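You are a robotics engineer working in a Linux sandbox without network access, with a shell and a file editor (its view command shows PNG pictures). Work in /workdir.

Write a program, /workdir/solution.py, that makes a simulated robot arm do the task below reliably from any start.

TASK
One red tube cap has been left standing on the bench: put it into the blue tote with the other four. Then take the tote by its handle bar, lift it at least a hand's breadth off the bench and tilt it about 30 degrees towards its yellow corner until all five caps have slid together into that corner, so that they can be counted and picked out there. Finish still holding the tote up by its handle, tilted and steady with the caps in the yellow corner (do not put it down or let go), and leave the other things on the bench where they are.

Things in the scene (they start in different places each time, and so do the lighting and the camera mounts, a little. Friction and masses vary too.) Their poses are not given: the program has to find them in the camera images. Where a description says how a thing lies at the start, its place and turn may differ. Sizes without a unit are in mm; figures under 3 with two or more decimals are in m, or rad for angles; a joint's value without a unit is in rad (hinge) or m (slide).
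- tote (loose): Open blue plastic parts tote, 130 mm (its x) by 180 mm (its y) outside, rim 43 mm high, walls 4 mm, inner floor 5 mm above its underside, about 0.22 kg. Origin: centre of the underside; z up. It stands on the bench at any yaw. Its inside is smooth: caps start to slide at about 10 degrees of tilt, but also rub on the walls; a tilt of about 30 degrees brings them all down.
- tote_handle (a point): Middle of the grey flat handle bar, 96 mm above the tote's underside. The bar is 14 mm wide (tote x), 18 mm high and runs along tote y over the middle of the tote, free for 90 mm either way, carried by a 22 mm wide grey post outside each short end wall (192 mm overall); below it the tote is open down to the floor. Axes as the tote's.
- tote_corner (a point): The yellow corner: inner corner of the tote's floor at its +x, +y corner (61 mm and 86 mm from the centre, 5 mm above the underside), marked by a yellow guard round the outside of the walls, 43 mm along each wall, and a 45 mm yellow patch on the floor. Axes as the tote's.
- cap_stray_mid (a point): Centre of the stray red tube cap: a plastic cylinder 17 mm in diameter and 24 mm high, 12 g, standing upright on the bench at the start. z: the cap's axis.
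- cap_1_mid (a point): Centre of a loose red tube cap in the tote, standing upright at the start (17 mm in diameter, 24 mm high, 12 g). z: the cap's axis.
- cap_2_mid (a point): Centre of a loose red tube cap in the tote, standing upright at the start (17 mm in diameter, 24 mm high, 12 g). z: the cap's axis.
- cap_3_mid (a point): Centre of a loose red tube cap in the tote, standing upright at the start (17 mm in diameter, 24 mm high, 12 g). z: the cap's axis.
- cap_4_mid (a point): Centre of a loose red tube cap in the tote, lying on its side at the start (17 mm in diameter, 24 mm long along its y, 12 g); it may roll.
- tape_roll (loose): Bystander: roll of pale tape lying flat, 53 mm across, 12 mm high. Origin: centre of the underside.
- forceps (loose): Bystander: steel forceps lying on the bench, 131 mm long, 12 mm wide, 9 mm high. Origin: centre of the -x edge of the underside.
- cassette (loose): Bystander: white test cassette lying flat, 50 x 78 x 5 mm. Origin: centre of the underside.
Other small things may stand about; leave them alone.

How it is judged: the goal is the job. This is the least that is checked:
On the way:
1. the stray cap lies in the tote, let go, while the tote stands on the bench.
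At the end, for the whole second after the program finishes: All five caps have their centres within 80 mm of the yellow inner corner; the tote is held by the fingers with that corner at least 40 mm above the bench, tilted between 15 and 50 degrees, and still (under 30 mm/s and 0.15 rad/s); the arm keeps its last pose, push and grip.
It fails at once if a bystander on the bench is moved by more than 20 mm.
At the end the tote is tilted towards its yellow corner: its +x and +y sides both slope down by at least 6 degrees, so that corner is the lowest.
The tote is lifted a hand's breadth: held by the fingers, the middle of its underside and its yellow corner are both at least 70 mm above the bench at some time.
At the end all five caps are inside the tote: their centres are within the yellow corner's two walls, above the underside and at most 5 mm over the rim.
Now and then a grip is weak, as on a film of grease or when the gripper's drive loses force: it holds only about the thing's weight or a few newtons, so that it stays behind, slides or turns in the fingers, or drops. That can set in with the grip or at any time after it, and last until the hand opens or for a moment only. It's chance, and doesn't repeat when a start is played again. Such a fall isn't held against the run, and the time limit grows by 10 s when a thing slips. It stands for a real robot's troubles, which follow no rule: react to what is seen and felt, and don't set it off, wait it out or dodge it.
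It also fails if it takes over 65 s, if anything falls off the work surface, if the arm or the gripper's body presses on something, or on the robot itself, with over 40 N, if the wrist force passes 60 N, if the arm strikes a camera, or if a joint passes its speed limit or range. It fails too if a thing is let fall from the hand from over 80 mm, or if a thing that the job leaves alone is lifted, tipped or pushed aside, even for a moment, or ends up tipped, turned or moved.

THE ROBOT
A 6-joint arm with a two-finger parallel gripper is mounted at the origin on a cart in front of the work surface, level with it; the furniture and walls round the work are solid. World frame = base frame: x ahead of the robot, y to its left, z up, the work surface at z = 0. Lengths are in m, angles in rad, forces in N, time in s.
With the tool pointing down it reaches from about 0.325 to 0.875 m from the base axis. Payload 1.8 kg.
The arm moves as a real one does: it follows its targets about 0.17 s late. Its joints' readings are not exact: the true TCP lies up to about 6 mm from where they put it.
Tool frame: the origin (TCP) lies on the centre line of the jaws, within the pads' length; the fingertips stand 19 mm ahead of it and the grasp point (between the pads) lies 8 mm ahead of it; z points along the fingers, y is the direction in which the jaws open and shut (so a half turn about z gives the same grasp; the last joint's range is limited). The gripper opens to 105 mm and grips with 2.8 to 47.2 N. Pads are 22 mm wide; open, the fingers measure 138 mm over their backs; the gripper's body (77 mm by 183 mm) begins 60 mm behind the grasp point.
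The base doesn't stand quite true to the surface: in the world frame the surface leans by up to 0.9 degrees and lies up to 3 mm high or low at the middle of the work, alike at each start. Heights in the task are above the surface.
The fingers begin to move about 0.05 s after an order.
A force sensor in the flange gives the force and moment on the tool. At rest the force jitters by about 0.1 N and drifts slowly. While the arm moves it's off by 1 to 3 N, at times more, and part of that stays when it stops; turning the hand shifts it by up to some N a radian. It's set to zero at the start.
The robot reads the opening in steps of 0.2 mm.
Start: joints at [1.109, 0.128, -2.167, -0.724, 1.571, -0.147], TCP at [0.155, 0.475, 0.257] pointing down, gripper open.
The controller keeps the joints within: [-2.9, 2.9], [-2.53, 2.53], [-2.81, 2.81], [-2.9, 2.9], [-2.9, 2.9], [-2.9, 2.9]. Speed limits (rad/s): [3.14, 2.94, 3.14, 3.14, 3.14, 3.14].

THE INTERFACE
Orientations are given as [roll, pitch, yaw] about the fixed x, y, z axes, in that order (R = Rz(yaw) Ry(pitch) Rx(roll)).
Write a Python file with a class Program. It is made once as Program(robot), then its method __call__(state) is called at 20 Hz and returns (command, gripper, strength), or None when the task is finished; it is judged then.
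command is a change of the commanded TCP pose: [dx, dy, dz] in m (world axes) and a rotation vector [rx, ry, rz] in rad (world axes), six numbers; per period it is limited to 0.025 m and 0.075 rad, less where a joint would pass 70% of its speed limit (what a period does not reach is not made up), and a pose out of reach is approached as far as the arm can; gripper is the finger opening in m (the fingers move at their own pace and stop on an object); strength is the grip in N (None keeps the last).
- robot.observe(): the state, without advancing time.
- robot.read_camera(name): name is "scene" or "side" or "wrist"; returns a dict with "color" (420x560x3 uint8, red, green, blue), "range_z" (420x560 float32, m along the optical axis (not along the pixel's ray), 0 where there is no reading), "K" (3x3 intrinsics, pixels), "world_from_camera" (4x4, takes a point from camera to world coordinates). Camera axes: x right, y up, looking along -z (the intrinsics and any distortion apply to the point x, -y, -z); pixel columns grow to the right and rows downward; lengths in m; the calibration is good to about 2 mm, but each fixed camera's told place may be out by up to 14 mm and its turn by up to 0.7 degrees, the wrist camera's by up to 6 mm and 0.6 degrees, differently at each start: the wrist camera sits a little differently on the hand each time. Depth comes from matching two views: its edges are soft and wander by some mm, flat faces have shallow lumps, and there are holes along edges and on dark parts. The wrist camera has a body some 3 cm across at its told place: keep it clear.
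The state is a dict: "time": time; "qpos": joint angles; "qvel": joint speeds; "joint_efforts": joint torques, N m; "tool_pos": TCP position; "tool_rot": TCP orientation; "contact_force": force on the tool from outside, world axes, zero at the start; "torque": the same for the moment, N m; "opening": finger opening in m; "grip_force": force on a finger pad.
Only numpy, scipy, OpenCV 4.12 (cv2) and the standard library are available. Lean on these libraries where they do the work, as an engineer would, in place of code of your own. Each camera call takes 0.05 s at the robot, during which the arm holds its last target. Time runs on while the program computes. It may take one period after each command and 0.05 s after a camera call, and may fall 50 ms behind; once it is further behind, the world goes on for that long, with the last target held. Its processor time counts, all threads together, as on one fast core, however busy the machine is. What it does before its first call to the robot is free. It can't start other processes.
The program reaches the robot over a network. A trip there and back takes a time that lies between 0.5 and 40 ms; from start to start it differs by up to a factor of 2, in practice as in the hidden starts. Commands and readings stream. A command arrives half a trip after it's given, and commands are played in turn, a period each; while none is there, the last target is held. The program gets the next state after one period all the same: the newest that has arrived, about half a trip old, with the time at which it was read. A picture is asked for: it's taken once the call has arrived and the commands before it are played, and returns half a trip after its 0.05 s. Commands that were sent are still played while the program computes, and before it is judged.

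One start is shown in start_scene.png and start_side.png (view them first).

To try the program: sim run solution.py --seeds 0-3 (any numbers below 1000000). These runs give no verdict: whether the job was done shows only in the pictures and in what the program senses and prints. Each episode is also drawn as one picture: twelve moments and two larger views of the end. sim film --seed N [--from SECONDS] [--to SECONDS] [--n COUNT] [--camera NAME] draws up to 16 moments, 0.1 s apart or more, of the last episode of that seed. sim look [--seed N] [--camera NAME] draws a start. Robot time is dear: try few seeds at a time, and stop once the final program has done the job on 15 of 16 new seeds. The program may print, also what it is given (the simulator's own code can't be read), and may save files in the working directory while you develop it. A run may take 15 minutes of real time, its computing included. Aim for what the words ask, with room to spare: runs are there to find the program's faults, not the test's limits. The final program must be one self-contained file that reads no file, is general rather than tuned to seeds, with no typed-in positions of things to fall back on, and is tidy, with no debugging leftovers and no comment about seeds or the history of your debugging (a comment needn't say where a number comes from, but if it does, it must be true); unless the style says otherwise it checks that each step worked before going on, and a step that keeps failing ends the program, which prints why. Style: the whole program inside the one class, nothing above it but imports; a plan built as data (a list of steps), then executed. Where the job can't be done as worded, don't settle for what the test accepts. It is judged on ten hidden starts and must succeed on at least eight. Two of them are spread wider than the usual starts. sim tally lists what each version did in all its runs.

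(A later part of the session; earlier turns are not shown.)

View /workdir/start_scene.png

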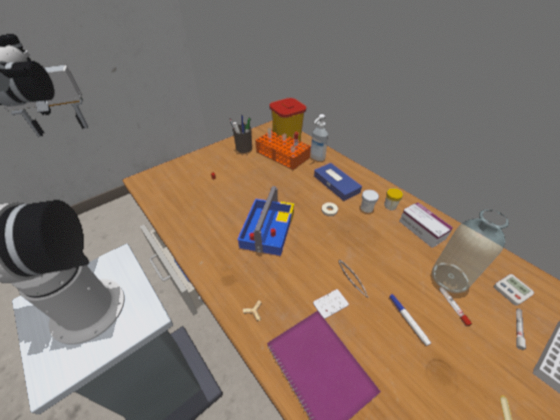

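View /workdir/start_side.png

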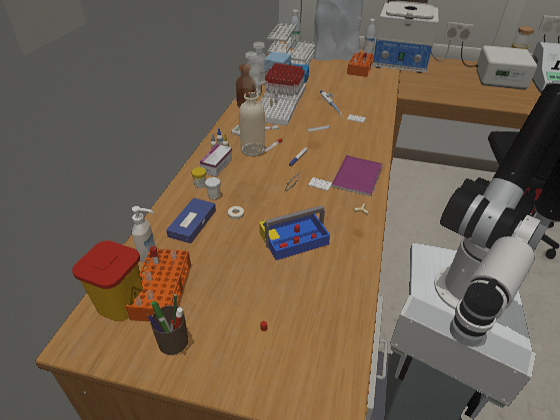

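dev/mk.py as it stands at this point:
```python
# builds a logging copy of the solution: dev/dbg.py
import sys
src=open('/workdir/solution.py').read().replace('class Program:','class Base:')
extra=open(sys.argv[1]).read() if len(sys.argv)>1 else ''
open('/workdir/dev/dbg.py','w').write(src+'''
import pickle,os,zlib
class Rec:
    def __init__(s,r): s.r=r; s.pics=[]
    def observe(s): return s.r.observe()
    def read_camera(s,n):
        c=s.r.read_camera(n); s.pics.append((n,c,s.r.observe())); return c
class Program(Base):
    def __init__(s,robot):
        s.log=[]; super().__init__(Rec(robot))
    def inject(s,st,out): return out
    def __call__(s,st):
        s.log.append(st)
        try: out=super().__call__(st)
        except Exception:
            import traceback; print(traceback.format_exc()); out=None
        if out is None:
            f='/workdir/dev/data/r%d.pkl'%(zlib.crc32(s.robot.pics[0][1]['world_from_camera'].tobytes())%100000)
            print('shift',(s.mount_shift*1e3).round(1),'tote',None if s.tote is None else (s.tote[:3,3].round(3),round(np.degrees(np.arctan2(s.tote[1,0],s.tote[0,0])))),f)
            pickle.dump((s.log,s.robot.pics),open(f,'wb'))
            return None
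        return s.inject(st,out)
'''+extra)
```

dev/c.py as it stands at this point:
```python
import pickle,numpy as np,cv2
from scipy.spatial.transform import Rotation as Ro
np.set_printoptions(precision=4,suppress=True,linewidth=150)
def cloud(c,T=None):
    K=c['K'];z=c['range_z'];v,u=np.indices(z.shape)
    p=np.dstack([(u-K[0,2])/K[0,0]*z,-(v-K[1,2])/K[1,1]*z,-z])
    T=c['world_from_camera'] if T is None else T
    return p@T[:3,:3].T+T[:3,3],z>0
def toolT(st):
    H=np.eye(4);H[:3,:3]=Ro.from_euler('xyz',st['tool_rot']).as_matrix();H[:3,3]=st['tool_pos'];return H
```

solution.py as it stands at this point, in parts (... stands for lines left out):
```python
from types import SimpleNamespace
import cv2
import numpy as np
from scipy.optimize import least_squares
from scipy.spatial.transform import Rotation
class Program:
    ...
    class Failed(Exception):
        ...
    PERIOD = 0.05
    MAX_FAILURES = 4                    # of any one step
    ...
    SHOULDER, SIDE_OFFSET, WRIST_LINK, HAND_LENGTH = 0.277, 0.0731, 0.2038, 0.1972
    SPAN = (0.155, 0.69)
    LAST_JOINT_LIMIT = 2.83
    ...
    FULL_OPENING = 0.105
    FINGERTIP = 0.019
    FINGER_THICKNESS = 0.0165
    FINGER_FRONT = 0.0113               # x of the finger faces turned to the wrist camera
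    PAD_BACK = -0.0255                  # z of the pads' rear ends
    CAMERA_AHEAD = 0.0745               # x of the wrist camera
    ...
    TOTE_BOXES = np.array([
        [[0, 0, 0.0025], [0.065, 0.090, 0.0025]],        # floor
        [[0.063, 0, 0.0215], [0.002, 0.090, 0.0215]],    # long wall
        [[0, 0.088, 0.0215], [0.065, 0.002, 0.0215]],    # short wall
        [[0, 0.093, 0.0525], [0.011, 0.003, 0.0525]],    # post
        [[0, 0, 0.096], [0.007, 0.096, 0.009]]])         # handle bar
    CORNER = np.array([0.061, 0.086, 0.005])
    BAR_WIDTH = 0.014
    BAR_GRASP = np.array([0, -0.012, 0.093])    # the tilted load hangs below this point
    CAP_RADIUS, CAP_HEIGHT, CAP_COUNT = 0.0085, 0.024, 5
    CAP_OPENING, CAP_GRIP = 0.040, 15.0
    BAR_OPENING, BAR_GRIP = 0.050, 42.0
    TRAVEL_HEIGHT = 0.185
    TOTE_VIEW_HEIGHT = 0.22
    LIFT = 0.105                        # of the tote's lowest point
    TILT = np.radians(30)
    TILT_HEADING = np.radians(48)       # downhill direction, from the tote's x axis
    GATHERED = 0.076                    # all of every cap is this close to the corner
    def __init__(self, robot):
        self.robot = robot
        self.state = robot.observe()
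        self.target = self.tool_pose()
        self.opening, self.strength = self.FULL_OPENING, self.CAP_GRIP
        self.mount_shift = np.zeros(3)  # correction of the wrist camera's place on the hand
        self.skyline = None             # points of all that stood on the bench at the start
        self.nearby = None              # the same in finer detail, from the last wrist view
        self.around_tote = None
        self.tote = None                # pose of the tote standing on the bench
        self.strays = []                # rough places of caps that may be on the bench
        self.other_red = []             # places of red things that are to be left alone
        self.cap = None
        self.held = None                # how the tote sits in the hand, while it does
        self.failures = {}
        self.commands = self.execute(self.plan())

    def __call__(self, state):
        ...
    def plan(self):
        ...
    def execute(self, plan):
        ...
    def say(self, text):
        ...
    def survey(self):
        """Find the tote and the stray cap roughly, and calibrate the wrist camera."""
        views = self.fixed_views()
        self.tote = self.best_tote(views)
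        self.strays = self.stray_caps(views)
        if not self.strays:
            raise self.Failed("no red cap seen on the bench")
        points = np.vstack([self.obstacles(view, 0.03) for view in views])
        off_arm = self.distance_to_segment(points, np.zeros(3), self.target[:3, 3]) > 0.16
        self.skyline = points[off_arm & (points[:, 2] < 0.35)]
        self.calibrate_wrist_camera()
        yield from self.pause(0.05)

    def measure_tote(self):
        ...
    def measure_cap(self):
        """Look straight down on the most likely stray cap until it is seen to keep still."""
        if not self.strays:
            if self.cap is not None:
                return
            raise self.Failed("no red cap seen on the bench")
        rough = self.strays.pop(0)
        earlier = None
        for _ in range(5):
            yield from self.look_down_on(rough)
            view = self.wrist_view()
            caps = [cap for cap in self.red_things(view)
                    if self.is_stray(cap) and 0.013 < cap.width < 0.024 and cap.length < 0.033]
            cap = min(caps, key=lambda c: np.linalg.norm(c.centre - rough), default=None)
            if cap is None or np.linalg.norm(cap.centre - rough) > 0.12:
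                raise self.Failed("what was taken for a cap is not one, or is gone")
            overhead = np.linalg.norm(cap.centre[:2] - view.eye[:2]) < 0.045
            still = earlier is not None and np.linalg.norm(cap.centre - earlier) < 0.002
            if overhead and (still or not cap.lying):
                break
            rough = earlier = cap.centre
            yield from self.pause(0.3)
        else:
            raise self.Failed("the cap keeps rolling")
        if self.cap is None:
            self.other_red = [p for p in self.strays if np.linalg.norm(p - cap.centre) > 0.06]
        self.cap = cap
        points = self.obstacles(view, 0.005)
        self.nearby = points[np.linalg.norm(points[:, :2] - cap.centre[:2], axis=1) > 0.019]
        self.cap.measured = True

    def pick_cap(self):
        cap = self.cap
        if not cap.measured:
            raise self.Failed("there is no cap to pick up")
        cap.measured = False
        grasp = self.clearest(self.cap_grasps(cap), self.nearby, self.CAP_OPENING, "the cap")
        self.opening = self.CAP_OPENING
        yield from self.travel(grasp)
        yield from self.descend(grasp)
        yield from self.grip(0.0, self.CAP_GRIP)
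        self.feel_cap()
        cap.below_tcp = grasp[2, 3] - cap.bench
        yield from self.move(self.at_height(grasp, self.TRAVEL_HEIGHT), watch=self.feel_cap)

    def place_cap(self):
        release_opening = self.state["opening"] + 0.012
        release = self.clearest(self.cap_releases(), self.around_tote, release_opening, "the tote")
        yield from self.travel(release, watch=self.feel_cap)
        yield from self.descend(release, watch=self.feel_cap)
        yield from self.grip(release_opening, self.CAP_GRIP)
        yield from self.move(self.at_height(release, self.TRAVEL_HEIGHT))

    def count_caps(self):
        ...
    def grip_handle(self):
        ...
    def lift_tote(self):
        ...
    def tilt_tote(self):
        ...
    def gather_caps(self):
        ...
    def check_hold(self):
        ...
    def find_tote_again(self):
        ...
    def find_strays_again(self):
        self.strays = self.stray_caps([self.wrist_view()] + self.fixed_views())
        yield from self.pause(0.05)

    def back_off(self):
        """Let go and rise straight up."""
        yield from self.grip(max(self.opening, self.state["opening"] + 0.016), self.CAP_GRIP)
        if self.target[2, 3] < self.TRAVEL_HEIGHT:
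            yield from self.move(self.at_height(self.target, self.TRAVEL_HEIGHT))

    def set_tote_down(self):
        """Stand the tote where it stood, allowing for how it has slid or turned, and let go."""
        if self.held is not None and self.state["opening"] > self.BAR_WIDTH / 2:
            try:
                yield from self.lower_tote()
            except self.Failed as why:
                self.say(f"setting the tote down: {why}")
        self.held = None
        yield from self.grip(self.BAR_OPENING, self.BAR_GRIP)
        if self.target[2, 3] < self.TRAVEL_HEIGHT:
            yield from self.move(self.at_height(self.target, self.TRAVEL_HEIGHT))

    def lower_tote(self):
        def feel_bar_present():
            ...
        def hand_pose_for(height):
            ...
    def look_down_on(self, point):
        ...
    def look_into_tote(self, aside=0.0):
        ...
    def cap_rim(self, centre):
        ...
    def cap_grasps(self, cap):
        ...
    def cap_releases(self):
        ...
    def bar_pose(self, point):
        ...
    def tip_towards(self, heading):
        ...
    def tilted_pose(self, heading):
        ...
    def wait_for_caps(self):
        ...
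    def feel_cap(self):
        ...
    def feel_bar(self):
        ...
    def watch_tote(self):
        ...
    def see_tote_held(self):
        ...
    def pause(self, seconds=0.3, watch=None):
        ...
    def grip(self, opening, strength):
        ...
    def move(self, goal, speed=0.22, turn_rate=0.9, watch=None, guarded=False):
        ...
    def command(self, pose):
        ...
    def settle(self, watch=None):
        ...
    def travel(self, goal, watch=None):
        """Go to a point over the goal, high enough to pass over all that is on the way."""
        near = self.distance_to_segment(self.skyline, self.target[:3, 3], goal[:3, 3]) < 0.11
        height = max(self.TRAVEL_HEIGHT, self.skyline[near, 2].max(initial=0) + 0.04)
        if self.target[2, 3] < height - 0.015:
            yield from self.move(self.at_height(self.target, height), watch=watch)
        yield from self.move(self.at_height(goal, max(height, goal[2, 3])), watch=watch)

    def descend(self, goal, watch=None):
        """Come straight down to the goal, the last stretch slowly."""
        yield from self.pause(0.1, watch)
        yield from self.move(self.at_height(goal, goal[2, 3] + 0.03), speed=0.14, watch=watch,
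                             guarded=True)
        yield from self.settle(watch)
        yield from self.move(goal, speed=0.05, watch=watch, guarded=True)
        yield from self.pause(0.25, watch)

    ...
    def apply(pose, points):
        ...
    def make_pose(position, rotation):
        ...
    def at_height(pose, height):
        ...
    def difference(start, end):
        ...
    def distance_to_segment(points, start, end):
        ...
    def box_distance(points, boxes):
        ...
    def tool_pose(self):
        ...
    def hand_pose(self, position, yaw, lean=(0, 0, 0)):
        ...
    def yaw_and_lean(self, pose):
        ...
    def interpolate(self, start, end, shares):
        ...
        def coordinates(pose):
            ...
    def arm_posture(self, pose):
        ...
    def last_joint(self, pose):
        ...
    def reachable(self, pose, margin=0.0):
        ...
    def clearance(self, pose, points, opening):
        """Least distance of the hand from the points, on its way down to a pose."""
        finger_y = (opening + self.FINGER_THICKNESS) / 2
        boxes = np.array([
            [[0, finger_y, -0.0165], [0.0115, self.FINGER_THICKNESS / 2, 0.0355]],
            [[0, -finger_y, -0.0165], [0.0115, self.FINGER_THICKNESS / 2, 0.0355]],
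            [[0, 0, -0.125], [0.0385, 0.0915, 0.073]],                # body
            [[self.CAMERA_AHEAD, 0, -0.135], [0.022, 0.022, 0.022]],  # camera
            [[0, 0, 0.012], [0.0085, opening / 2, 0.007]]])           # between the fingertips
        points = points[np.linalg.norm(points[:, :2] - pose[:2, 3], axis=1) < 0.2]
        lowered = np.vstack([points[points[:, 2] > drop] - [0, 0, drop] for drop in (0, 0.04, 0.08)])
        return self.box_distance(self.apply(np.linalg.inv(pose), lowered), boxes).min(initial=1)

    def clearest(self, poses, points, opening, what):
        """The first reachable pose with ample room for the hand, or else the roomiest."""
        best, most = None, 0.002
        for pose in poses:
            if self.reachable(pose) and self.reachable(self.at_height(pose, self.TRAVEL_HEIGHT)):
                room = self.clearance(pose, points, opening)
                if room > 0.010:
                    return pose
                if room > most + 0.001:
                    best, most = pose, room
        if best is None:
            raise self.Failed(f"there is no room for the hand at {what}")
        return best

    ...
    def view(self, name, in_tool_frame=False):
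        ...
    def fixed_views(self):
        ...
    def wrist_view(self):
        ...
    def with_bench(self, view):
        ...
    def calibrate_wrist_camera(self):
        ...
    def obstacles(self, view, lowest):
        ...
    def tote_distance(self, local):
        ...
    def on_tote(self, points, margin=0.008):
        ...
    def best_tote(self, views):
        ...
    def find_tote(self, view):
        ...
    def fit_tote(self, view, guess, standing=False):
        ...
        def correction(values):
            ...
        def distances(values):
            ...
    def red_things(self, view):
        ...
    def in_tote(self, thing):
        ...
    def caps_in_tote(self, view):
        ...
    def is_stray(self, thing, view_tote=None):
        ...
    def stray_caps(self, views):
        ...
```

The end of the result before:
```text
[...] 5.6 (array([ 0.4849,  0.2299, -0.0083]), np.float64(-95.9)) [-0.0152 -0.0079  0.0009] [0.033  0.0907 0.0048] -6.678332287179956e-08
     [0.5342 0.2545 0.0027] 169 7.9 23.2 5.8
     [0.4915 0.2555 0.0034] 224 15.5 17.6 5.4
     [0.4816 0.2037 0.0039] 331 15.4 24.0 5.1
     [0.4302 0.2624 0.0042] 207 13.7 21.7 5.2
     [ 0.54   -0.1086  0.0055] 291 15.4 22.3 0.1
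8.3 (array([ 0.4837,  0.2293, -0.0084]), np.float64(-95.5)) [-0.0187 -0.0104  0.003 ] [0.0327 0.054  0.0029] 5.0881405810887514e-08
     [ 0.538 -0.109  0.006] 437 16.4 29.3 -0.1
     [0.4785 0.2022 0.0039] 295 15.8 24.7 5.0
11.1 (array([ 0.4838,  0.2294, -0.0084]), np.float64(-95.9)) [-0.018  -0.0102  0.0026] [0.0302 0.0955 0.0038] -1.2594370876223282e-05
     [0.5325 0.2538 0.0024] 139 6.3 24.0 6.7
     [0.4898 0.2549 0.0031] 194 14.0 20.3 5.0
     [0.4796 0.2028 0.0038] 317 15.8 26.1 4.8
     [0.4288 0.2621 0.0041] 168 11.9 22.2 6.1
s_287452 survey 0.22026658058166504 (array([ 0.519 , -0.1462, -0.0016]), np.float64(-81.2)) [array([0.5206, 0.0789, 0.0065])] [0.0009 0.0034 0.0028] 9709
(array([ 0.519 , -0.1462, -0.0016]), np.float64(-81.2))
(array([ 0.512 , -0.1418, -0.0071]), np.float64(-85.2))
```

```bash
cd /workdir; python3 - <<'E'
s=open('solution.py').read()
def rep(a,b):
    global s
    assert s.count(a)==1,a
    s=s.replace(a,b)
rep('''            if self.cap is not None:
                return
''','')
rep('''[p for p in self.strays if np.linalg.norm(p - cap.centre) > 0.06]''','''[p for p in self.red_at_start if np.linalg.norm(p - cap.centre) > 0.06]''')
rep('''        self.cap.measured = True
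''','')
rep('''        if not cap.measured:
            raise self.Failed("there is no cap to pick up")
        cap.measured = False
''','')
rep('''        self.other_red = []             # places of red things that are to be left alone
''','''        self.red_at_start = []
        self.other_red = []             # those of them that were not the stray cap
''')
rep('''        self.strays = self.stray_caps(views)
''','''        self.red_at_start = self.stray_caps(views)
        self.strays = list(self.red_at_start)
''')
rep('''        self.strays = self.stray_caps([self.wrist_view()] + self.fixed_views())
''','''        if not self.strays or self.cap is not None:
            self.strays = self.stray_caps([self.wrist_view()] + self.fixed_views())
''')
rep('> 340e-6','> 330e-6')
rep('''        self.mount_shift = np.zeros(3)  # correction of the wrist camera's place on the hand
''','''        self.mount = None               # told pose of the wrist camera on the hand
        self.mount_shift = np.zeros(3)  # correction of its place
''')
open('solution.py','w').write(s)
E
python3 dev/mk.py; sim run dev/dbg.py --seeds 0-1
```

```text
seed 0: ran (25.27 s)
  peaks (forces smoothed over 0.04 s; joint_speed as a share of its limit): {'wrist_N': 3.73, 'joint_speed': 0.46}
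  printed:
      0.2 s  survey: done
      3.1 s  4 caps in the tote
      3.1 s  measure tote: done
      4.0 s  measure cap: done
      8.4 s  pick cap: done
     14.1 s  place cap: done
     16.3 s  count caps: done
     19.4 s  grip handle: done
     21.2 s  lift tote: done
     23.3 s  tilt tote: done
     23.6 s  the caps reach 54 mm from the corner
     23.6 s  gather caps: done
     24.0 s  tilt 31 deg (x 19, y 23), corner 108 mm up
     24.0 s  check hold: done
    shift [ 3.9 -0.4  3.2] tote (array([ 0.559,  0.091, -0.007]), -144) /workdir/dev/data/r69540.pkl
seed 1: ran (25.79 s)
  peaks (forces smoothed over 0.04 s; joint_speed as a share of its limit): {'wrist_N': 3.89, 'joint_speed': 0.45}
  printed:
      0.3 s  survey: done
      3.6 s  4 caps in the tote
      3.6 s  measure tote: done
      5.3 s  measure cap: done
      9.6 s  pick cap: done
     14.6 s  place cap: done
     16.8 s  count caps: done
     19.4 s  grip handle: done
     21.7 s  lift tote: done
     23.8 s  tilt tote: done
     24.1 s  the caps reach 56 mm from the corner
     24.1 s  gather caps: done
     24.5 s  tilt 29 deg (x 19, y 22), corner 113 mm up
     24.5 s  check hold: done
    shift [2.8 5.6 2.8] tote (array([ 0.538, -0.071, -0.005]), -155) /workdir/dev/data/r67452.pkl
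seed 0 drawn, picture: /workdir/pics/film_11_0.png
seed 1 drawn, picture: /workdir/pics/film_11_1.png
2 run
```

View /workdir/pics/film_11_0.png

```bash
cd /workdir; sim film --seed 0 --from 11.5 --to 13.8 --n 8 --camera wrist; cat > dev/tl.py <<'E'
from c import *
import sys
log,pics=pickle.load(open(f'dev/data/{sys.argv[1]}.pkl','rb'))
a,b,k=float(sys.argv[2]),float(sys.argv[3]),int(sys.argv[4])
for s in [s for s in log if a<=s['time']<=b][::k]: print('%.2f'%s['time'],s['tool_pos'],'%.1f %.1f'%(s['opening']*1e3,s['grip_force']),s['contact_force'].round(1),np.abs(s['qvel']).max().round(3))
E
python3 dev/tl.py r69540 5.5 24 4
```

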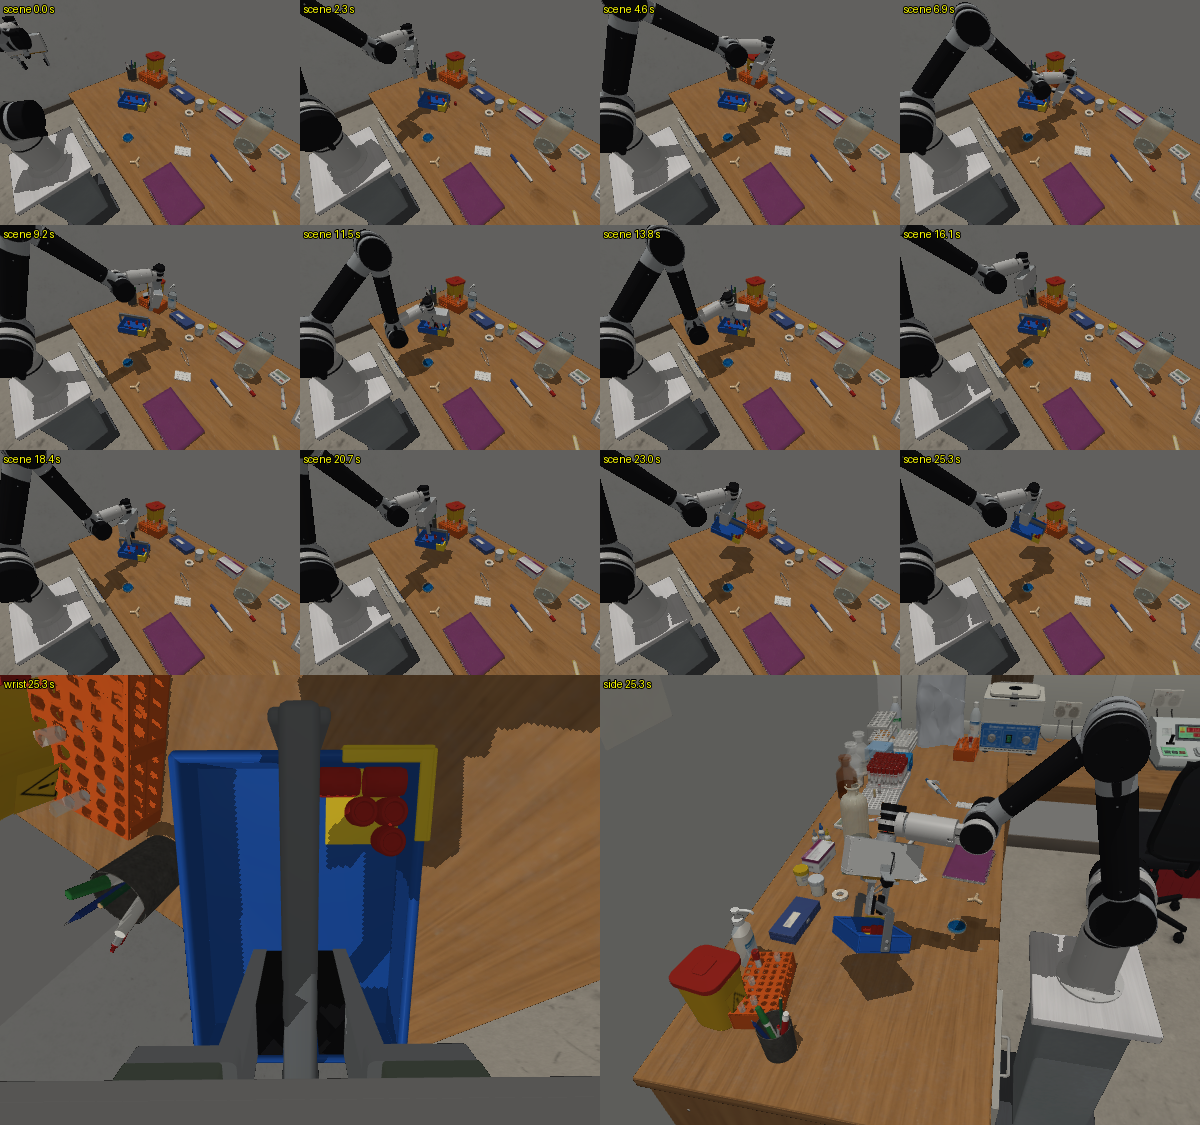

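```text
picture: /workdir/pics/part_0_0.png
5.51 [ 0.6583 -0.0135  0.0767] 40.0 0.0 [  2.6 -13.6  -2.4] 0.324
5.71 [ 0.6567 -0.0131  0.0546] 40.0 0.0 [  3.3 -13.7  -2.8] 0.11
5.91 [ 0.6569 -0.0131  0.0527] 40.0 0.0 [  3.  -12.7  -2.5] 0.017
6.11 [ 0.6565 -0.0141  0.0524] 40.0 0.0 [  2.9 -12.8  -2.4] 0.017
6.31 [ 0.6555 -0.0146  0.0504] 40.0 0.0 [  2.6 -13.   -2.9] 0.015
6.51 [ 0.6553 -0.0145  0.0494] 40.0 0.0 [  2.5 -13.1  -2.3] 0.028
6.71 [ 0.6557 -0.0146  0.0425] 40.0 0.0 [  3.2 -12.8  -2.1] 0.133
6.91 [ 0.6545 -0.0144  0.0271] 40.0 0.0 [  2.3 -12.6  -2.2] 0.137
7.11 [ 0.6537 -0.0142  0.0187] 40.0 0.0 [  2.5 -12.6  -2.7] 0.03
7.31 [ 0.6542 -0.0143  0.0188] 35.8 0.0 [  3.1 -12.8  -2.7] 0.003
7.51 [ 0.6542 -0.0143  0.0189] 16.3 15.0 [  2.8 -12.6  -2.2] 0.004
7.71 [ 0.6542 -0.0143  0.0189] 16.3 15.0 [  2.9 -13.   -2. ] 0.004
7.91 [ 0.653 -0.014  0.031] 16.3 15.0 [  2.5 -12.   -3.8] 0.399
8.11 [ 0.6532 -0.0141  0.0852] 16.3 15.0 [  2.7 -13.2  -2.7] 0.683
8.31 [ 0.6553 -0.0145  0.1475] 16.3 15.0 [  2.6 -13.4  -2.3] 0.587
8.51 [ 0.6555 -0.0146  0.1792] 16.3 15.0 [  3.  -12.2  -2.3] 0.113
8.71 [ 0.6529 -0.014   0.1826] 16.3 15.0 [  3.6 -13.4  -2.2] 0.426
8.91 [ 0.6447 -0.0119  0.1827] 16.3 15.0 [  4.2 -12.9  -2.1] 0.756
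9.11 [ 0.6326 -0.0072  0.183 ] 16.3 15.0 [  4.6 -11.6  -1.7] 0.999
9.31 [0.6177 0.0008 0.1832] 16.3 15.0 [  5.9 -10.6  -1.2] 1.142
9.51 [0.6014 0.0094 0.1835] 16.3 15.0 [ 6.  -7.8 -0.1] 1.182
9.71 [0.585  0.0177 0.1836] 16.3 15.0 [ 6.  -5.8  0.7] 1.124
9.91 [0.5699 0.0243 0.1842] 16.3 15.0 [ 5.3 -4.1  1.3] 0.968
10.11 [0.5583 0.0293 0.1884] 16.3 15.0 [ 4.9 -3.4  2.6] 0.703
10.31 [0.5503 0.0325 0.1882] 16.3 15.0 [ 4.2 -3.1  2.4] 0.348
10.51 [0.5467 0.0349 0.1866] 16.3 15.0 [ 4.1 -2.4  2.8] 0.089
10.71 [0.5462 0.0372 0.1771] 16.3 15.0 [ 4.  -2.7  3.8] 0.395
10.91 [0.5462 0.0375 0.146 ] 16.3 15.0 [ 5.1 -2.9  2.8] 0.654
11.11 [0.5421 0.0381 0.1032] 16.3 15.0 [ 3.9 -3.1  2.1] 0.675
11.31 [0.5398 0.0385 0.069 ] 16.3 15.0 [ 3.9 -2.8  2.2] 0.408
11.51 [0.5414 0.0381 0.0592] 16.3 15.0 [ 4.  -2.4  1.7] 0.057
11.71 [0.5441 0.0377 0.0612] 16.3 15.0 [ 3.8 -2.7  2.8] 0.017
11.91 [0.5457 0.0388 0.0621] 16.3 15.0 [ 4.  -2.5  2.8] 0.023
12.11 [0.5466 0.0389 0.0626] 16.3 15.0 [ 4.1 -2.5  2.3] 0.004
12.31 [0.5474 0.0388 0.0613] 16.3 15.0 [ 3.7 -2.2  3.1] 0.115
12.51 [0.5468 0.0389 0.0479] 16.3 15.0 [ 4.  -1.3  2.4] 0.261
12.71 [0.5458 0.039  0.034 ] 16.3 15.0 [ 4.  -2.5  2.6] 0.136
12.91 [0.5464 0.039  0.032 ] 16.3 15.0 [ 4.  -2.5  2.6] 0.009
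13.11 [0.5466 0.0389 0.0323] 27.3 0.0 [ 4.2 -2.2  2.7] 0.003
13.31 [0.5466 0.0389 0.0323] 28.3 0.0 [ 4.2 -2.3  2.8] 0.003
13.51 [0.5466 0.0389 0.0324] 28.3 0.0 [ 3.8 -2.1  1.8] 0.034
13.71 [0.5484 0.0386 0.0553] 28.3 0.0 [ 3.5 -2.4  1.4] 0.747
13.91 [0.551  0.0382 0.1124] 28.3 0.0 [ 3.5 -3.1  2.8] 1.038
14.11 [0.5519 0.0381 0.1682] 28.3 0.0 [ 4.1 -2.   4.1] 0.683
14.31 [0.5491 0.0383 0.1865] 49.0 0.0 [ 4.  -2.4  3.3] 0.221
14.51 [0.5453 0.0415 0.182 ] 86.8 0.0 [ 4.5 -2.7  3.2] 0.663
14.71 [0.5463 0.0476 0.1847] 104.7 0.0 [ 5.  -4.1  2.3] 1.055
14.91 [0.5474 0.0562 0.1884] 104.9 0.0 [ 5.1 -6.1  1. ] 1.314
15.11 [0.5486 0.0662 0.1926] 104.9 0.0 [ 6.  -6.7  1.5] 1.427
15.31 [0.5495 0.0766 0.1969] 104.9 0.0 [ 5.4 -9.2  0.1] 1.404
15.51 [0.5503 0.0863 0.2009] 104.9 0.0 [  5.6 -11.3   0.1] 1.23
15.71 [0.5507 0.0944 0.2042] 104.9 0.0 [  5.5 -12.    0.8] 0.914
15.91 [0.5509 0.0997 0.2064] 104.9 0.0 [  4.2 -12.2  -0.5] 0.453
16.11 [0.5512 0.1014 0.208 ] 104.9 0.0 [  3.8 -13.3  -0.3] 0.072
16.36 [0.552  0.1018 0.2109] 104.9 0.0 [  3.8 -13.2   0.1] 0.008
16.56 [0.5554 0.1022 0.2113] 75.0 0.0 [  3.8 -13.4   1.3] 0.369
16.76 [0.5539 0.1021 0.1895] 50.9 0.0 [  3.5 -12.7  -0.7] 0.141
16.96 [0.5544 0.1022 0.1807] 50.0 0.0 [  3.5 -13.6   0.9] 0.36
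17.16 [0.5544 0.1022 0.1498] 50.0 0.0 [  3.5 -12.4   0.9] 0.531
17.36 [0.5525 0.102  0.119 ] 50.0 0.0 [  3.4 -13.6  -0.9] 0.203
17.56 [0.5531 0.1021 0.1158] 50.0 0.0 [  3.4 -13.4  -0.3] 0.022
17.76 [0.5529 0.1021 0.1159] 50.0 0.0 [  3.4 -13.2  -0.1] 0.016
17.96 [0.5516 0.102  0.1152] 50.0 0.0 [  3.8 -13.1  -0.1] 0.019
18.16 [0.5509 0.1021 0.114 ] 50.0 0.0 [  3.9 -13.2   0.1] 0.028
18.36 [0.5512 0.1024 0.1095] 50.0 0.0 [  3.8 -13.2   1.1] 0.151
18.56 [0.5505 0.1024 0.095 ] 50.0 0.0 [  2.9 -13.1   0.8] 0.204
18.76 [0.55   0.1024 0.0839] 50.0 0.0 [  3.6 -13.   -0. ] 0.069
18.96 [0.5506 0.1025 0.0835] 50.0 0.0 [  3.9 -13.4   0.3] 0.003
19.16 [0.5506 0.1025 0.0836] 19.9 0.0 [  3.9 -13.3   0.1] 0.003
19.36 [0.5506 0.1026 0.0835] 13.5 42.0 [  3.4 -13.2  -3.4] 0.004
19.61 [0.5506 0.1026 0.0835] 13.7 30.3 [  3.8 -13.   -2.7] 0.002
19.81 [0.5494 0.1025 0.0895] 13.7 42.0 [  3.6 -12.9  -4.4] 0.222
20.06 [0.5486 0.1024 0.1114] 13.7 42.0 [  4.3 -13.2  -3.7] 0.271
20.26 [0.5474 0.1024 0.1298] 13.7 42.0 [  4.1 -13.1  -3.2] 0.345
20.51 [0.5486 0.1024 0.1577] 13.7 42.0 [  3.6 -13.2  -3.1] 0.248
20.71 [0.5498 0.1016 0.1732] 13.7 42.0 [  3.9 -13.   -4.1] 0.246
20.96 [0.5509 0.1016 0.1878] 13.7 42.0 [  4.  -13.2  -2.9] 0.065
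21.21 [0.5506 0.1015 0.1882] 13.7 42.0 [  3.6 -13.2  -3.4] 0.004
21.41 [0.5508 0.1023 0.1886] 13.7 42.0 [  3.5 -12.1  -2.9] 0.097
21.61 [0.5525 0.1023 0.1938] 13.7 42.0 [  3.6 -12.7  -3.9] 0.244
21.87 [0.5521 0.1021 0.1994] 13.7 42.0 [  4.  -13.   -3.3] 0.32
22.07 [0.5523 0.1021 0.2065] 13.7 42.0 [  4.4 -13.1  -3.4] 0.419
22.32 [0.5527 0.102  0.2154] 13.7 42.0 [  4.2 -12.1  -4.3] 0.397
22.52 [0.5527 0.1019 0.2229] 13.7 42.0 [  3.8 -11.9  -4.6] 0.406
22.77 [0.5523 0.1018 0.2302] 13.7 42.0 [  3.7 -12.4  -4.8] 0.283
22.97 [0.5513 0.1021 0.2335] 13.7 42.0 [  3.3 -12.8  -5.7] 0.212
23.22 [0.551  0.1021 0.2361] 13.7 42.0 [  3.7 -11.9  -5.8] 0.036
23.47 [0.5509 0.1024 0.2361] 13.7 42.0 [  3.7 -12.2  -5.8] 0.003
23.82 [0.5509 0.1025 0.2361] 13.7 42.0 [  3.6 -12.1  -5.9] 0.004
```

View /workdir/pics/part_0_0.png

View /workdir/pics/film_11_1.png

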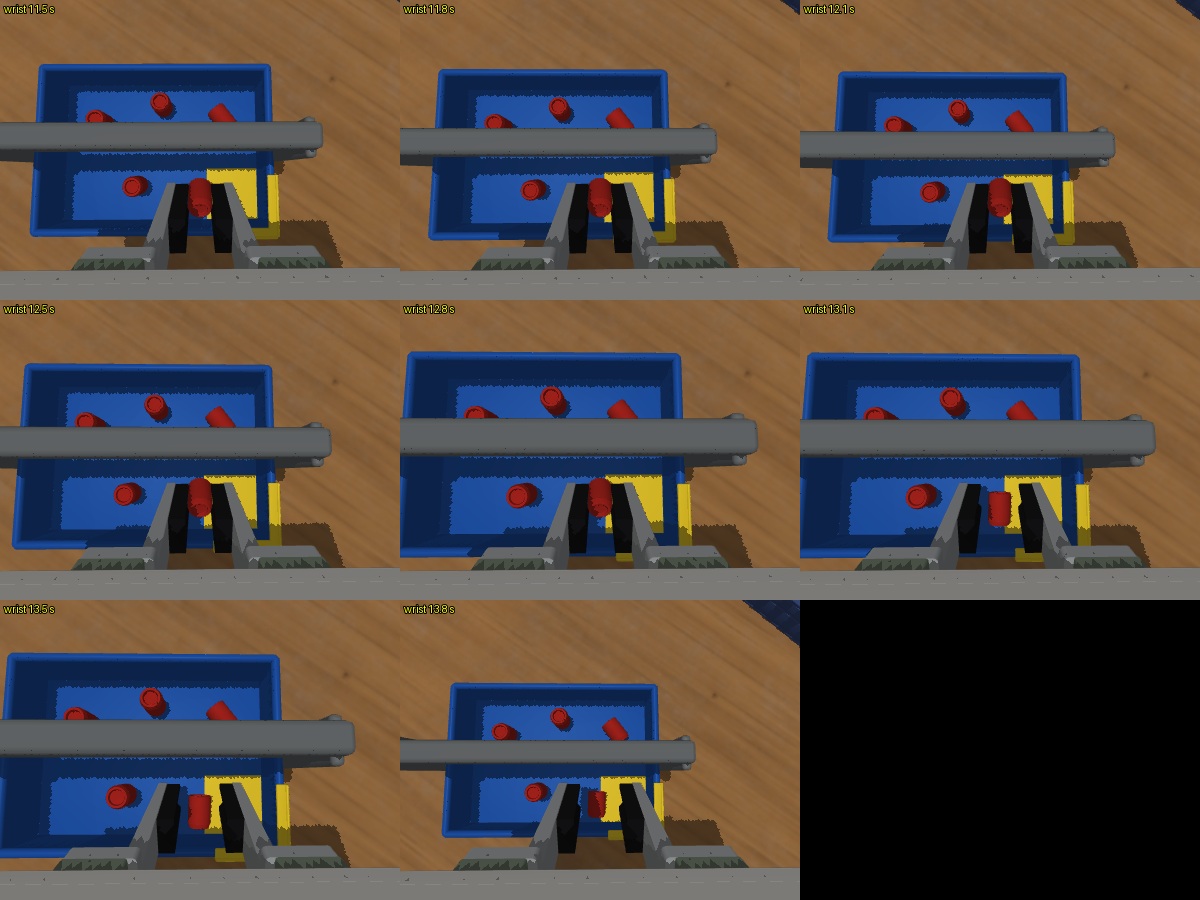

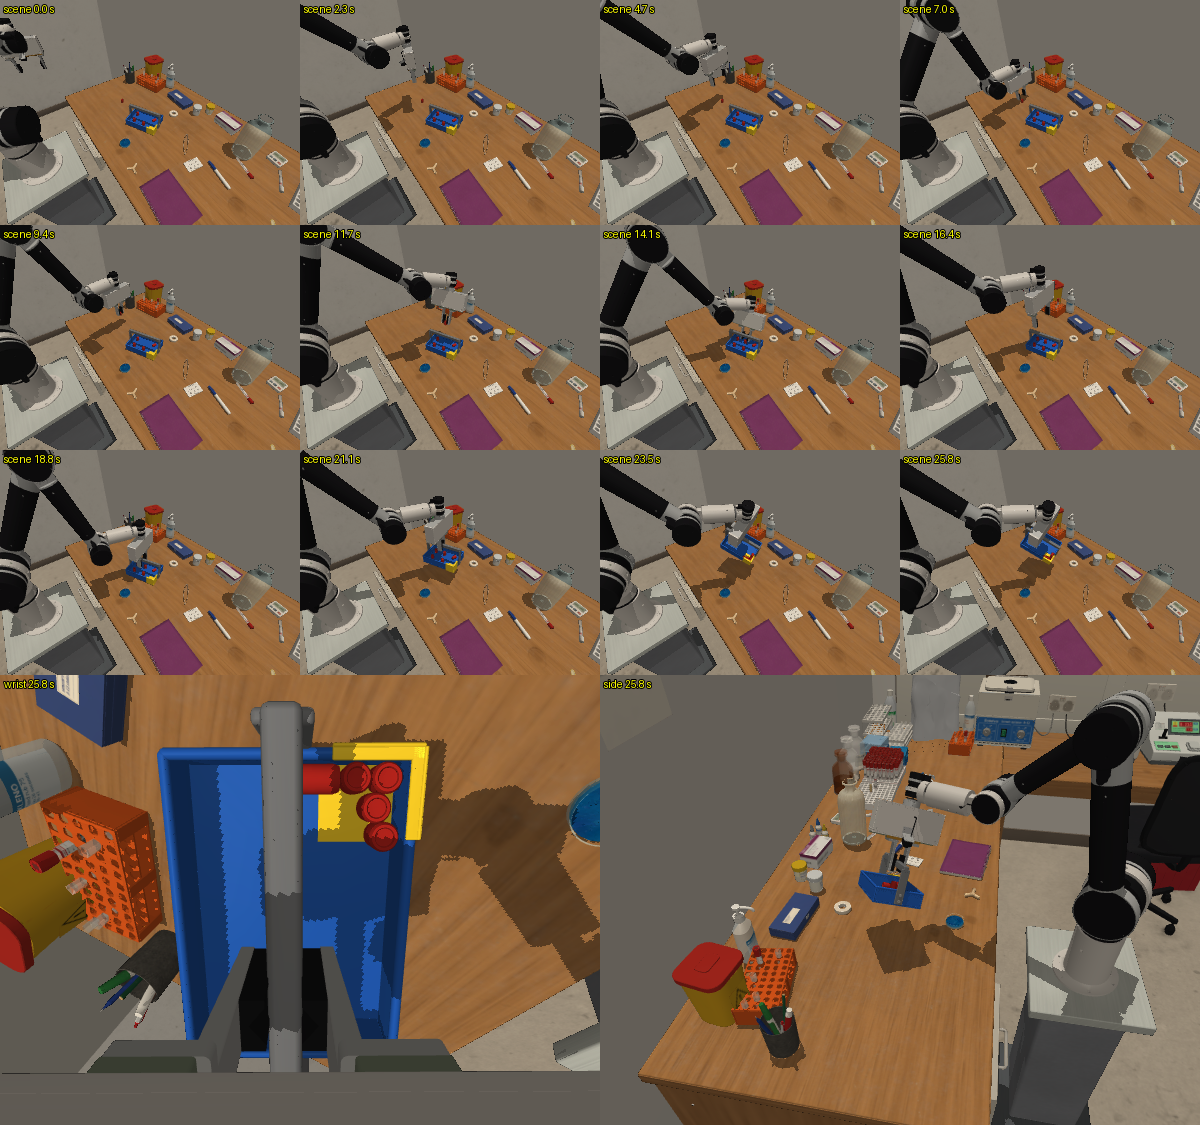

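```bash
cd /workdir; python3 - <<'E'
s=open('solution.py').read()
def rep(a,b):
    global s
    assert s.count(a)==1,a
    s=s.replace(a,b)
rep('''        return self.box_distance(self.apply(np.linalg.inv(pose), lowered), boxes).min(initial=1)
''','''        return self.box_distance(self.apply(np.linalg.inv(pose), lowered), boxes).min(initial=1)

    def arm_is_clear(self, pose):
        """Whether the arm's wrist link passes over the tote's handle and the other things."""
        base, span, _ = self.arm_posture(pose)
        wrist = pose[:3, 3] - self.HAND_LENGTH * pose[:3, 2]
        joint = Rotation.from_euler("z", base).apply([span[0], self.SIDE_OFFSET / 2, span[1] + self.SHOULDER])
        handle = self.apply(self.tote, np.linspace([0, -0.096, 0.105], [0, 0.096, 0.105], 9))
        points = np.vstack([self.skyline[~self.on_tote(self.skyline, margin=0.045)], handle])
        for centre, radius in ((wrist, 0.07), ((wrist + joint) / 2, 0.06), (joint, 0.095)):
            below = np.linalg.norm(points[:, :2] - centre[:2], axis=1) < radius
            if points[below, 2].max(initial=0) > centre[2] - 0.06:
                return False
        return True
''')
rep('''            if self.reachable(pose) and self.reachable(self.at_height(pose, self.TRAVEL_HEIGHT)):
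''','''            above = self.at_height(pose, self.TRAVEL_HEIGHT)
            if self.reachable(pose) and self.reachable(above) and self.arm_is_clear(pose):
''')
rep('''        yield from self.move(self.at_height(grasp, self.TRAVEL_HEIGHT), watch=self.feel_cap)''','''        yield from self.rise(watch=self.feel_cap)''')
rep('''        yield from self.move(self.at_height(release, self.TRAVEL_HEIGHT))''','''        yield from self.rise()''')
a='''        if self.target[2, 3] < self.TRAVEL_HEIGHT:
            yield from self.move(self.at_height(self.target, self.TRAVEL_HEIGHT))
'''
assert s.count(a)==2
s=s.replace(a,'        yield from self.rise()\n')
rep('''    def descend(self''','''    def rise(self, watch=None):
        if self.target[2, 3] < self.TRAVEL_HEIGHT:
            yield from self.move(self.at_height(self.target, self.TRAVEL_HEIGHT), speed=0.14, watch=watch)

    def descend(self''')
rep("speed=0.14, watch=watch,\n","speed=0.11, watch=watch,\n")
open('solution.py','w').write(s)
E
python3 dev/mk.py; sim run dev/dbg.py --seeds 2-7 | grep -v ': done'
```

```text
seed 2: ran (28.45 s)
  peaks (forces smoothed over 0.04 s; joint_speed as a share of its limit): {'wrist_N': 5.72, 'joint_speed': 0.44}
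  printed:
      2.5 s  4 caps in the tote
     21.3 s  lift tote: the tote has slipped in the fingers
     26.1 s  count caps: the arm does not get to its target
     26.3 s  measure cap: no red cap seen on the bench
     26.5 s  measure cap: no red cap seen on the bench
     26.7 s  measure cap: no red cap seen on the bench
     26.9 s  measure cap: no red cap seen on the bench
     27.1 s  giving up: 'measure cap' failed 4 times
    shift [5.2 1.1 0.6] tote (array([ 0.484,  0.227, -0.007]), -96) /workdir/dev/data/r75417.pkl
seed 3: ran (36.83 s, 0.05 s of it while the program computed)
  peaks (forces smoothed over 0.04 s; joint_speed as a share of its limit): {'wrist_N': 4.2, 'joint_speed': 0.41}
  printed:
      5.2 s  4 caps in the tote
     35.1 s  the caps reach 53 mm from the corner
     35.5 s  tilt 29 deg (x 19, y 21), corner 111 mm up
    shift [0.4 1.4 3.9] tote (array([ 0.559, -0.117, -0.008]), 101) /workdir/dev/data/r80989.pkl
seed 4: ran (26.52 s)
  peaks (forces smoothed over 0.04 s; joint_speed as a share of its limit): {'wrist_N': 3.73, 'joint_speed': 0.35}
  printed:
      3.3 s  4 caps in the tote
     24.9 s  the caps reach 55 mm from the corner
     25.2 s  tilt 29 deg (x 20, y 21), corner 111 mm up
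    shift [-0.9  1.5 -2.6] tote (array([ 0.6  ,  0.096, -0.007]), 83) /workdir/dev/data/r74713.pkl
seed 5: ran (26.32 s, 0.05 s of it while the program computed)
  peaks (forces smoothed over 0.04 s; joint_speed as a share of its limit): {'wrist_N': 3.46, 'joint_speed': 0.45}
  printed:
      3.1 s  4 caps in the tote
     24.6 s  the caps reach 55 mm from the corner
     25.0 s  tilt 30 deg (x 19, y 23), corner 112 mm up
    shift [-3.5  0.3 -1.1] tote (array([ 0.58 ,  0.093, -0.007]), -60) /workdir/dev/data/r31781.pkl
seed 6: ran (25.48 s)
  peaks (forces smoothed over 0.04 s; joint_speed as a share of its limit): {'wrist_N': 4.08, 'joint_speed': 0.41}
  printed:
      3.5 s  4 caps in the tote
     23.8 s  the caps reach 61 mm from the corner
     24.2 s  tilt 29 deg (x 20, y 21), corner 113 mm up
    shift [ 0.5 -0.2  6.2] tote (array([ 0.619,  0.036, -0.009]), 75) /workdir/dev/data/r29365.pkl
seed 7: ran (27.07 s)
  peaks (forces smoothed over 0.04 s; joint_speed as a share of its limit): {'wrist_N': 3.18, 'joint_speed': 0.37}
  printed:
      3.8 s  4 caps in the tote
     25.4 s  the caps reach 54 mm from the corner
     25.8 s  tilt 30 deg (x 19, y 23), corner 111 mm up
    shift [0.9 3.4 2.5] tote (array([ 0.513, -0.144, -0.004]), -83) /workdir/dev/data/r70697.pkl
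seed 2 drawn, picture: /workdir/pics/film_17_2.png
seed 3 drawn, picture: /workdir/pics/film_17_3.png
seed 4 drawn, picture: /workdir/pics/film_17_4.png
seed 5 drawn, picture: /workdir/pics/film_17_5.png
seed 6 drawn, picture: /workdir/pics/film_17_6.png
seed 7 drawn, picture: /workdir/pics/film_17_7.png
6 run
```

```bash
cd /workdir; python3 dev/tl.py r75417 19 27 2;  sim film --seed 2 --from 20 --to 24.5 --n 12 --camera wrist
```

View /workdir/pics/part_2_0.png

View /workdir/pics/film_17_3.png

```text
19.01 [0.4703 0.2307 0.0835] 50.0 0.0 [-2.3 -0.9  0.1] 0.018
19.11 [0.4705 0.2307 0.0836] 45.8 0.0 [-1.9 -0.8  0.1] 0.006
19.21 [0.4705 0.2307 0.0837] 29.3 0.0 [-2.4 -0.6  0.2] 0.006
19.31 [0.4705 0.2308 0.0837] 13.5 42.0 [-1.1  0.  -1.9] 0.014
19.41 [0.4705 0.2307 0.0837] 13.5 42.0 [-2.6 -1.1 -1. ] 0.004
19.57 [0.4705 0.2307 0.0837] 13.5 42.0 [-2.6 -0.9 -1.1] 0.002
19.67 [0.4705 0.2307 0.0837] 13.5 42.0 [-2.5 -1.3 -0.7] 0.003
19.77 [0.4704 0.2307 0.0838] 13.5 42.0 [-1.8 -0.6 -3.1] 0.063
19.87 [0.4694 0.2304 0.0864] 13.5 42.0 [-2.7 -0.6 -4.4] 0.217
19.97 [0.4692 0.2303 0.0942] 13.5 42.0 [-2.3 -0.9 -4.5] 0.284
20.12 [0.4691 0.2303 0.1083] 13.5 42.0 [-1.5 -0.9 -2.6] 0.243
20.22 [0.4672 0.2297 0.1146] 13.5 42.0 [-2.1 -0.8 -4. ] 0.34
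20.32 [0.4666 0.2295 0.1239] 13.5 42.0 [-2.  -1.2 -3.2] 0.376
20.42 [0.467  0.2296 0.1356] 13.5 42.0 [-2.5 -1.3 -3.2] 0.395
20.57 [0.4675 0.2298 0.1528] 13.5 42.0 [-2.3 -1.3 -3.8] 0.279
20.67 [0.4682 0.23   0.1612] 13.5 42.0 [-1.8 -0.9 -3.3] 0.308
20.77 [0.4687 0.2302 0.1687] 13.5 42.0 [-1.7 -0.8 -3.5] 0.299
20.87 [0.4695 0.2304 0.1772] 13.5 42.0 [-2.3 -2.  -3.3] 0.246
20.97 [0.4703 0.2307 0.1842] 13.7 24.9 [-1.4 -1.7 -2.1] 0.158
21.12 [0.4704 0.2307 0.1883] 13.7 42.0 [-2.1 -1.1 -3. ] 0.04
21.22 [0.4703 0.2307 0.1882] 13.7 42.0 [-2.3 -0.4 -3.4] 0.015
21.43 [0.4703 0.2307 0.1882] 13.7 42.0 [-2.3 -0.9 -3.4] 0.002
21.52 [0.4728 0.231  0.1895] 13.7 42.0 [-2.3 -0.9 -2.6] 0.452
21.62 [0.4767 0.232  0.1837] 13.7 42.0 [-2.5 -0.5 -1.5] 0.755
21.73 [0.4763 0.232  0.1649] 13.7 42.0 [-2.5 -1.4 -2.2] 0.902
21.82 [0.4751 0.2317 0.1439] 13.7 42.0 [-1.6 -2.2 -3.8] 0.749
21.93 [0.4734 0.2312 0.1284] 13.7 42.0 [-2.1 -1.  -4.1] 0.368
22.07 [0.4727 0.2311 0.123 ] 13.7 42.0 [-1.8 -1.5 -3.5] 0.11
22.18 [0.4724 0.2311 0.1232] 13.7 42.0 [-1.8 -1.1 -2.3] 0.083
22.27 [0.472  0.2311 0.1206] 13.7 42.0 [-2.4 -1.5 -1.8] 0.152
22.38 [0.4712 0.231  0.1141] 13.7 42.0 [-1.7 -1.7 -2.5] 0.224
22.48 [0.4703 0.2307 0.1054] 13.7 42.0 [-2.4 -1.1 -2.9] 0.254
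22.57 [0.4696 0.2306 0.0973] 13.7 42.0 [-1.9 -1.8 -3.3] 0.219
22.68 [0.4692 0.2305 0.0913] 13.7 42.0 [-1.9 -1.4 -3.5] 0.131
22.77 [0.4694 0.2306 0.0893] 13.7 42.0 [-6.1 -3.1  4.4] 0.077
22.88 [0.4695 0.2307 0.0893] 13.7 42.0 [-2.5 -0.8 -3. ] 0.005
22.98 [0.4699 0.2308 0.0898] 17.9 0.0 [-2.1 -1.1  0.7] 0.04
23.07 [0.47   0.2309 0.0899] 34.4 0.0 [-2.2 -0.9  0.4] 0.002
23.18 [0.47   0.2308 0.0899] 47.6 0.0 [-2.3 -0.8  0.2] 0.005
23.27 [0.47   0.2309 0.0899] 49.6 0.0 [-2.6 -1.2  0.3] 0.006
23.38 [0.47   0.2309 0.0899] 50.0 0.0 [-2.2 -1.1  0.6] 0.003
23.48 [0.47   0.2309 0.0899] 50.0 0.0 [-2.6 -1.   0.5] 0.004
23.57 [0.47   0.2308 0.0899] 50.0 0.0 [-2.3 -1.   0.5] 0.004
23.68 [0.4694 0.2306 0.0898] 50.0 0.0 [-1.9 -0.6  0.2] 0.229
23.77 [0.4675 0.23   0.0953] 50.0 0.0 [-1.3 -0.6 -0.5] 0.424
23.88 [0.4665 0.2297 0.1101] 50.0 0.0 [-2.1 -1.3 -0.7] 0.588
23.98 [0.4648 0.2291 0.1281] 50.0 0.0 [-3.1 -1.9 -0.6] 0.666
24.07 [0.4655 0.2293 0.148 ] 50.0 0.0 [-1.9 -1.7 -0.3] 0.624
24.18 [0.4661 0.2295 0.1652] 50.0 0.0 [-1.4 -0.7  0.5] 0.463
24.27 [0.4664 0.2296 0.176 ] 54.1 0.0 [-2.1 -1.6  0.5] 0.313
24.38 [0.4658 0.2294 0.1804] 70.8 0.0 [-2.2 -1.5 -0.5] 0.595
24.48 [0.4662 0.2303 0.1871] 89.4 0.0 [-2.  -1.6  0.1] 0.8
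24.57 [0.4681 0.2321 0.1978] 102.7 0.0 [-1.7 -1.5  0.2] 0.602
24.68 [0.4693 0.2333 0.2053] 104.7 0.0 [-2.  -1.7  0.4] 0.252
24.77 [0.4697 0.234  0.2073] 104.9 0.0 [-2.1 -0.9  0. ] 0.101
24.88 [0.4704 0.2346 0.2082] 104.9 0.0 [-1.9 -1.3  0.3] 0.036
24.98 [0.4711 0.235  0.2093] 104.9 0.0 [-2.1 -1.2  0.1] 0.02
25.07 [0.472  0.2344 0.2105] 104.9 0.0 [-2.3 -1.2 -0.4] 0.027
25.18 [0.4734 0.2332 0.2118] 104.9 0.0 [-2.2 -0.9 -0.7] 0.036
25.27 [0.475  0.2319 0.2135] 104.9 0.0 [-2.4 -1.2 -0.2] 0.036
25.38 [0.4763 0.2309 0.2149] 104.9 0.0 [-2.5 -1.  -0.2] 0.016
25.48 [0.4766 0.2305 0.2154] 104.9 0.0 [-2.9 -1.2  0.3] 0.004
25.57 [0.4766 0.2305 0.2153] 104.9 0.0 [-2.5 -1.2  0. ] 0.002
25.68 [0.4767 0.2305 0.2154] 104.9 0.0 [-2.4 -1.1  0.1] 0.002
25.77 [0.4767 0.2305 0.2153] 104.9 0.0 [-2.7 -1.1 -0. ] 0.002
25.88 [0.4767 0.2305 0.2154] 104.9 0.0 [-2.6 -1.3  0.2] 0.004
25.98 [0.4767 0.2305 0.2153] 104.9 0.0 [-2.6 -1.4  0.1] 0.004
26.07 [0.4764 0.231  0.2154] 104.9 0.0 [-2.5 -1.5  0.1] 0.03
26.32 [0.4738 0.2344 0.2133] 104.9 0.0 [-2.7 -1.1  0.2] 0.028
26.74 [0.472  0.2344 0.2105] 104.9 0.0 [-2.  -1.8  0.3] 0.024
picture: /workdir/pics/part_1_2.png
```

```text
The path /workdir/pics/part_2_0.png does not exist. Please provide a valid path.
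```

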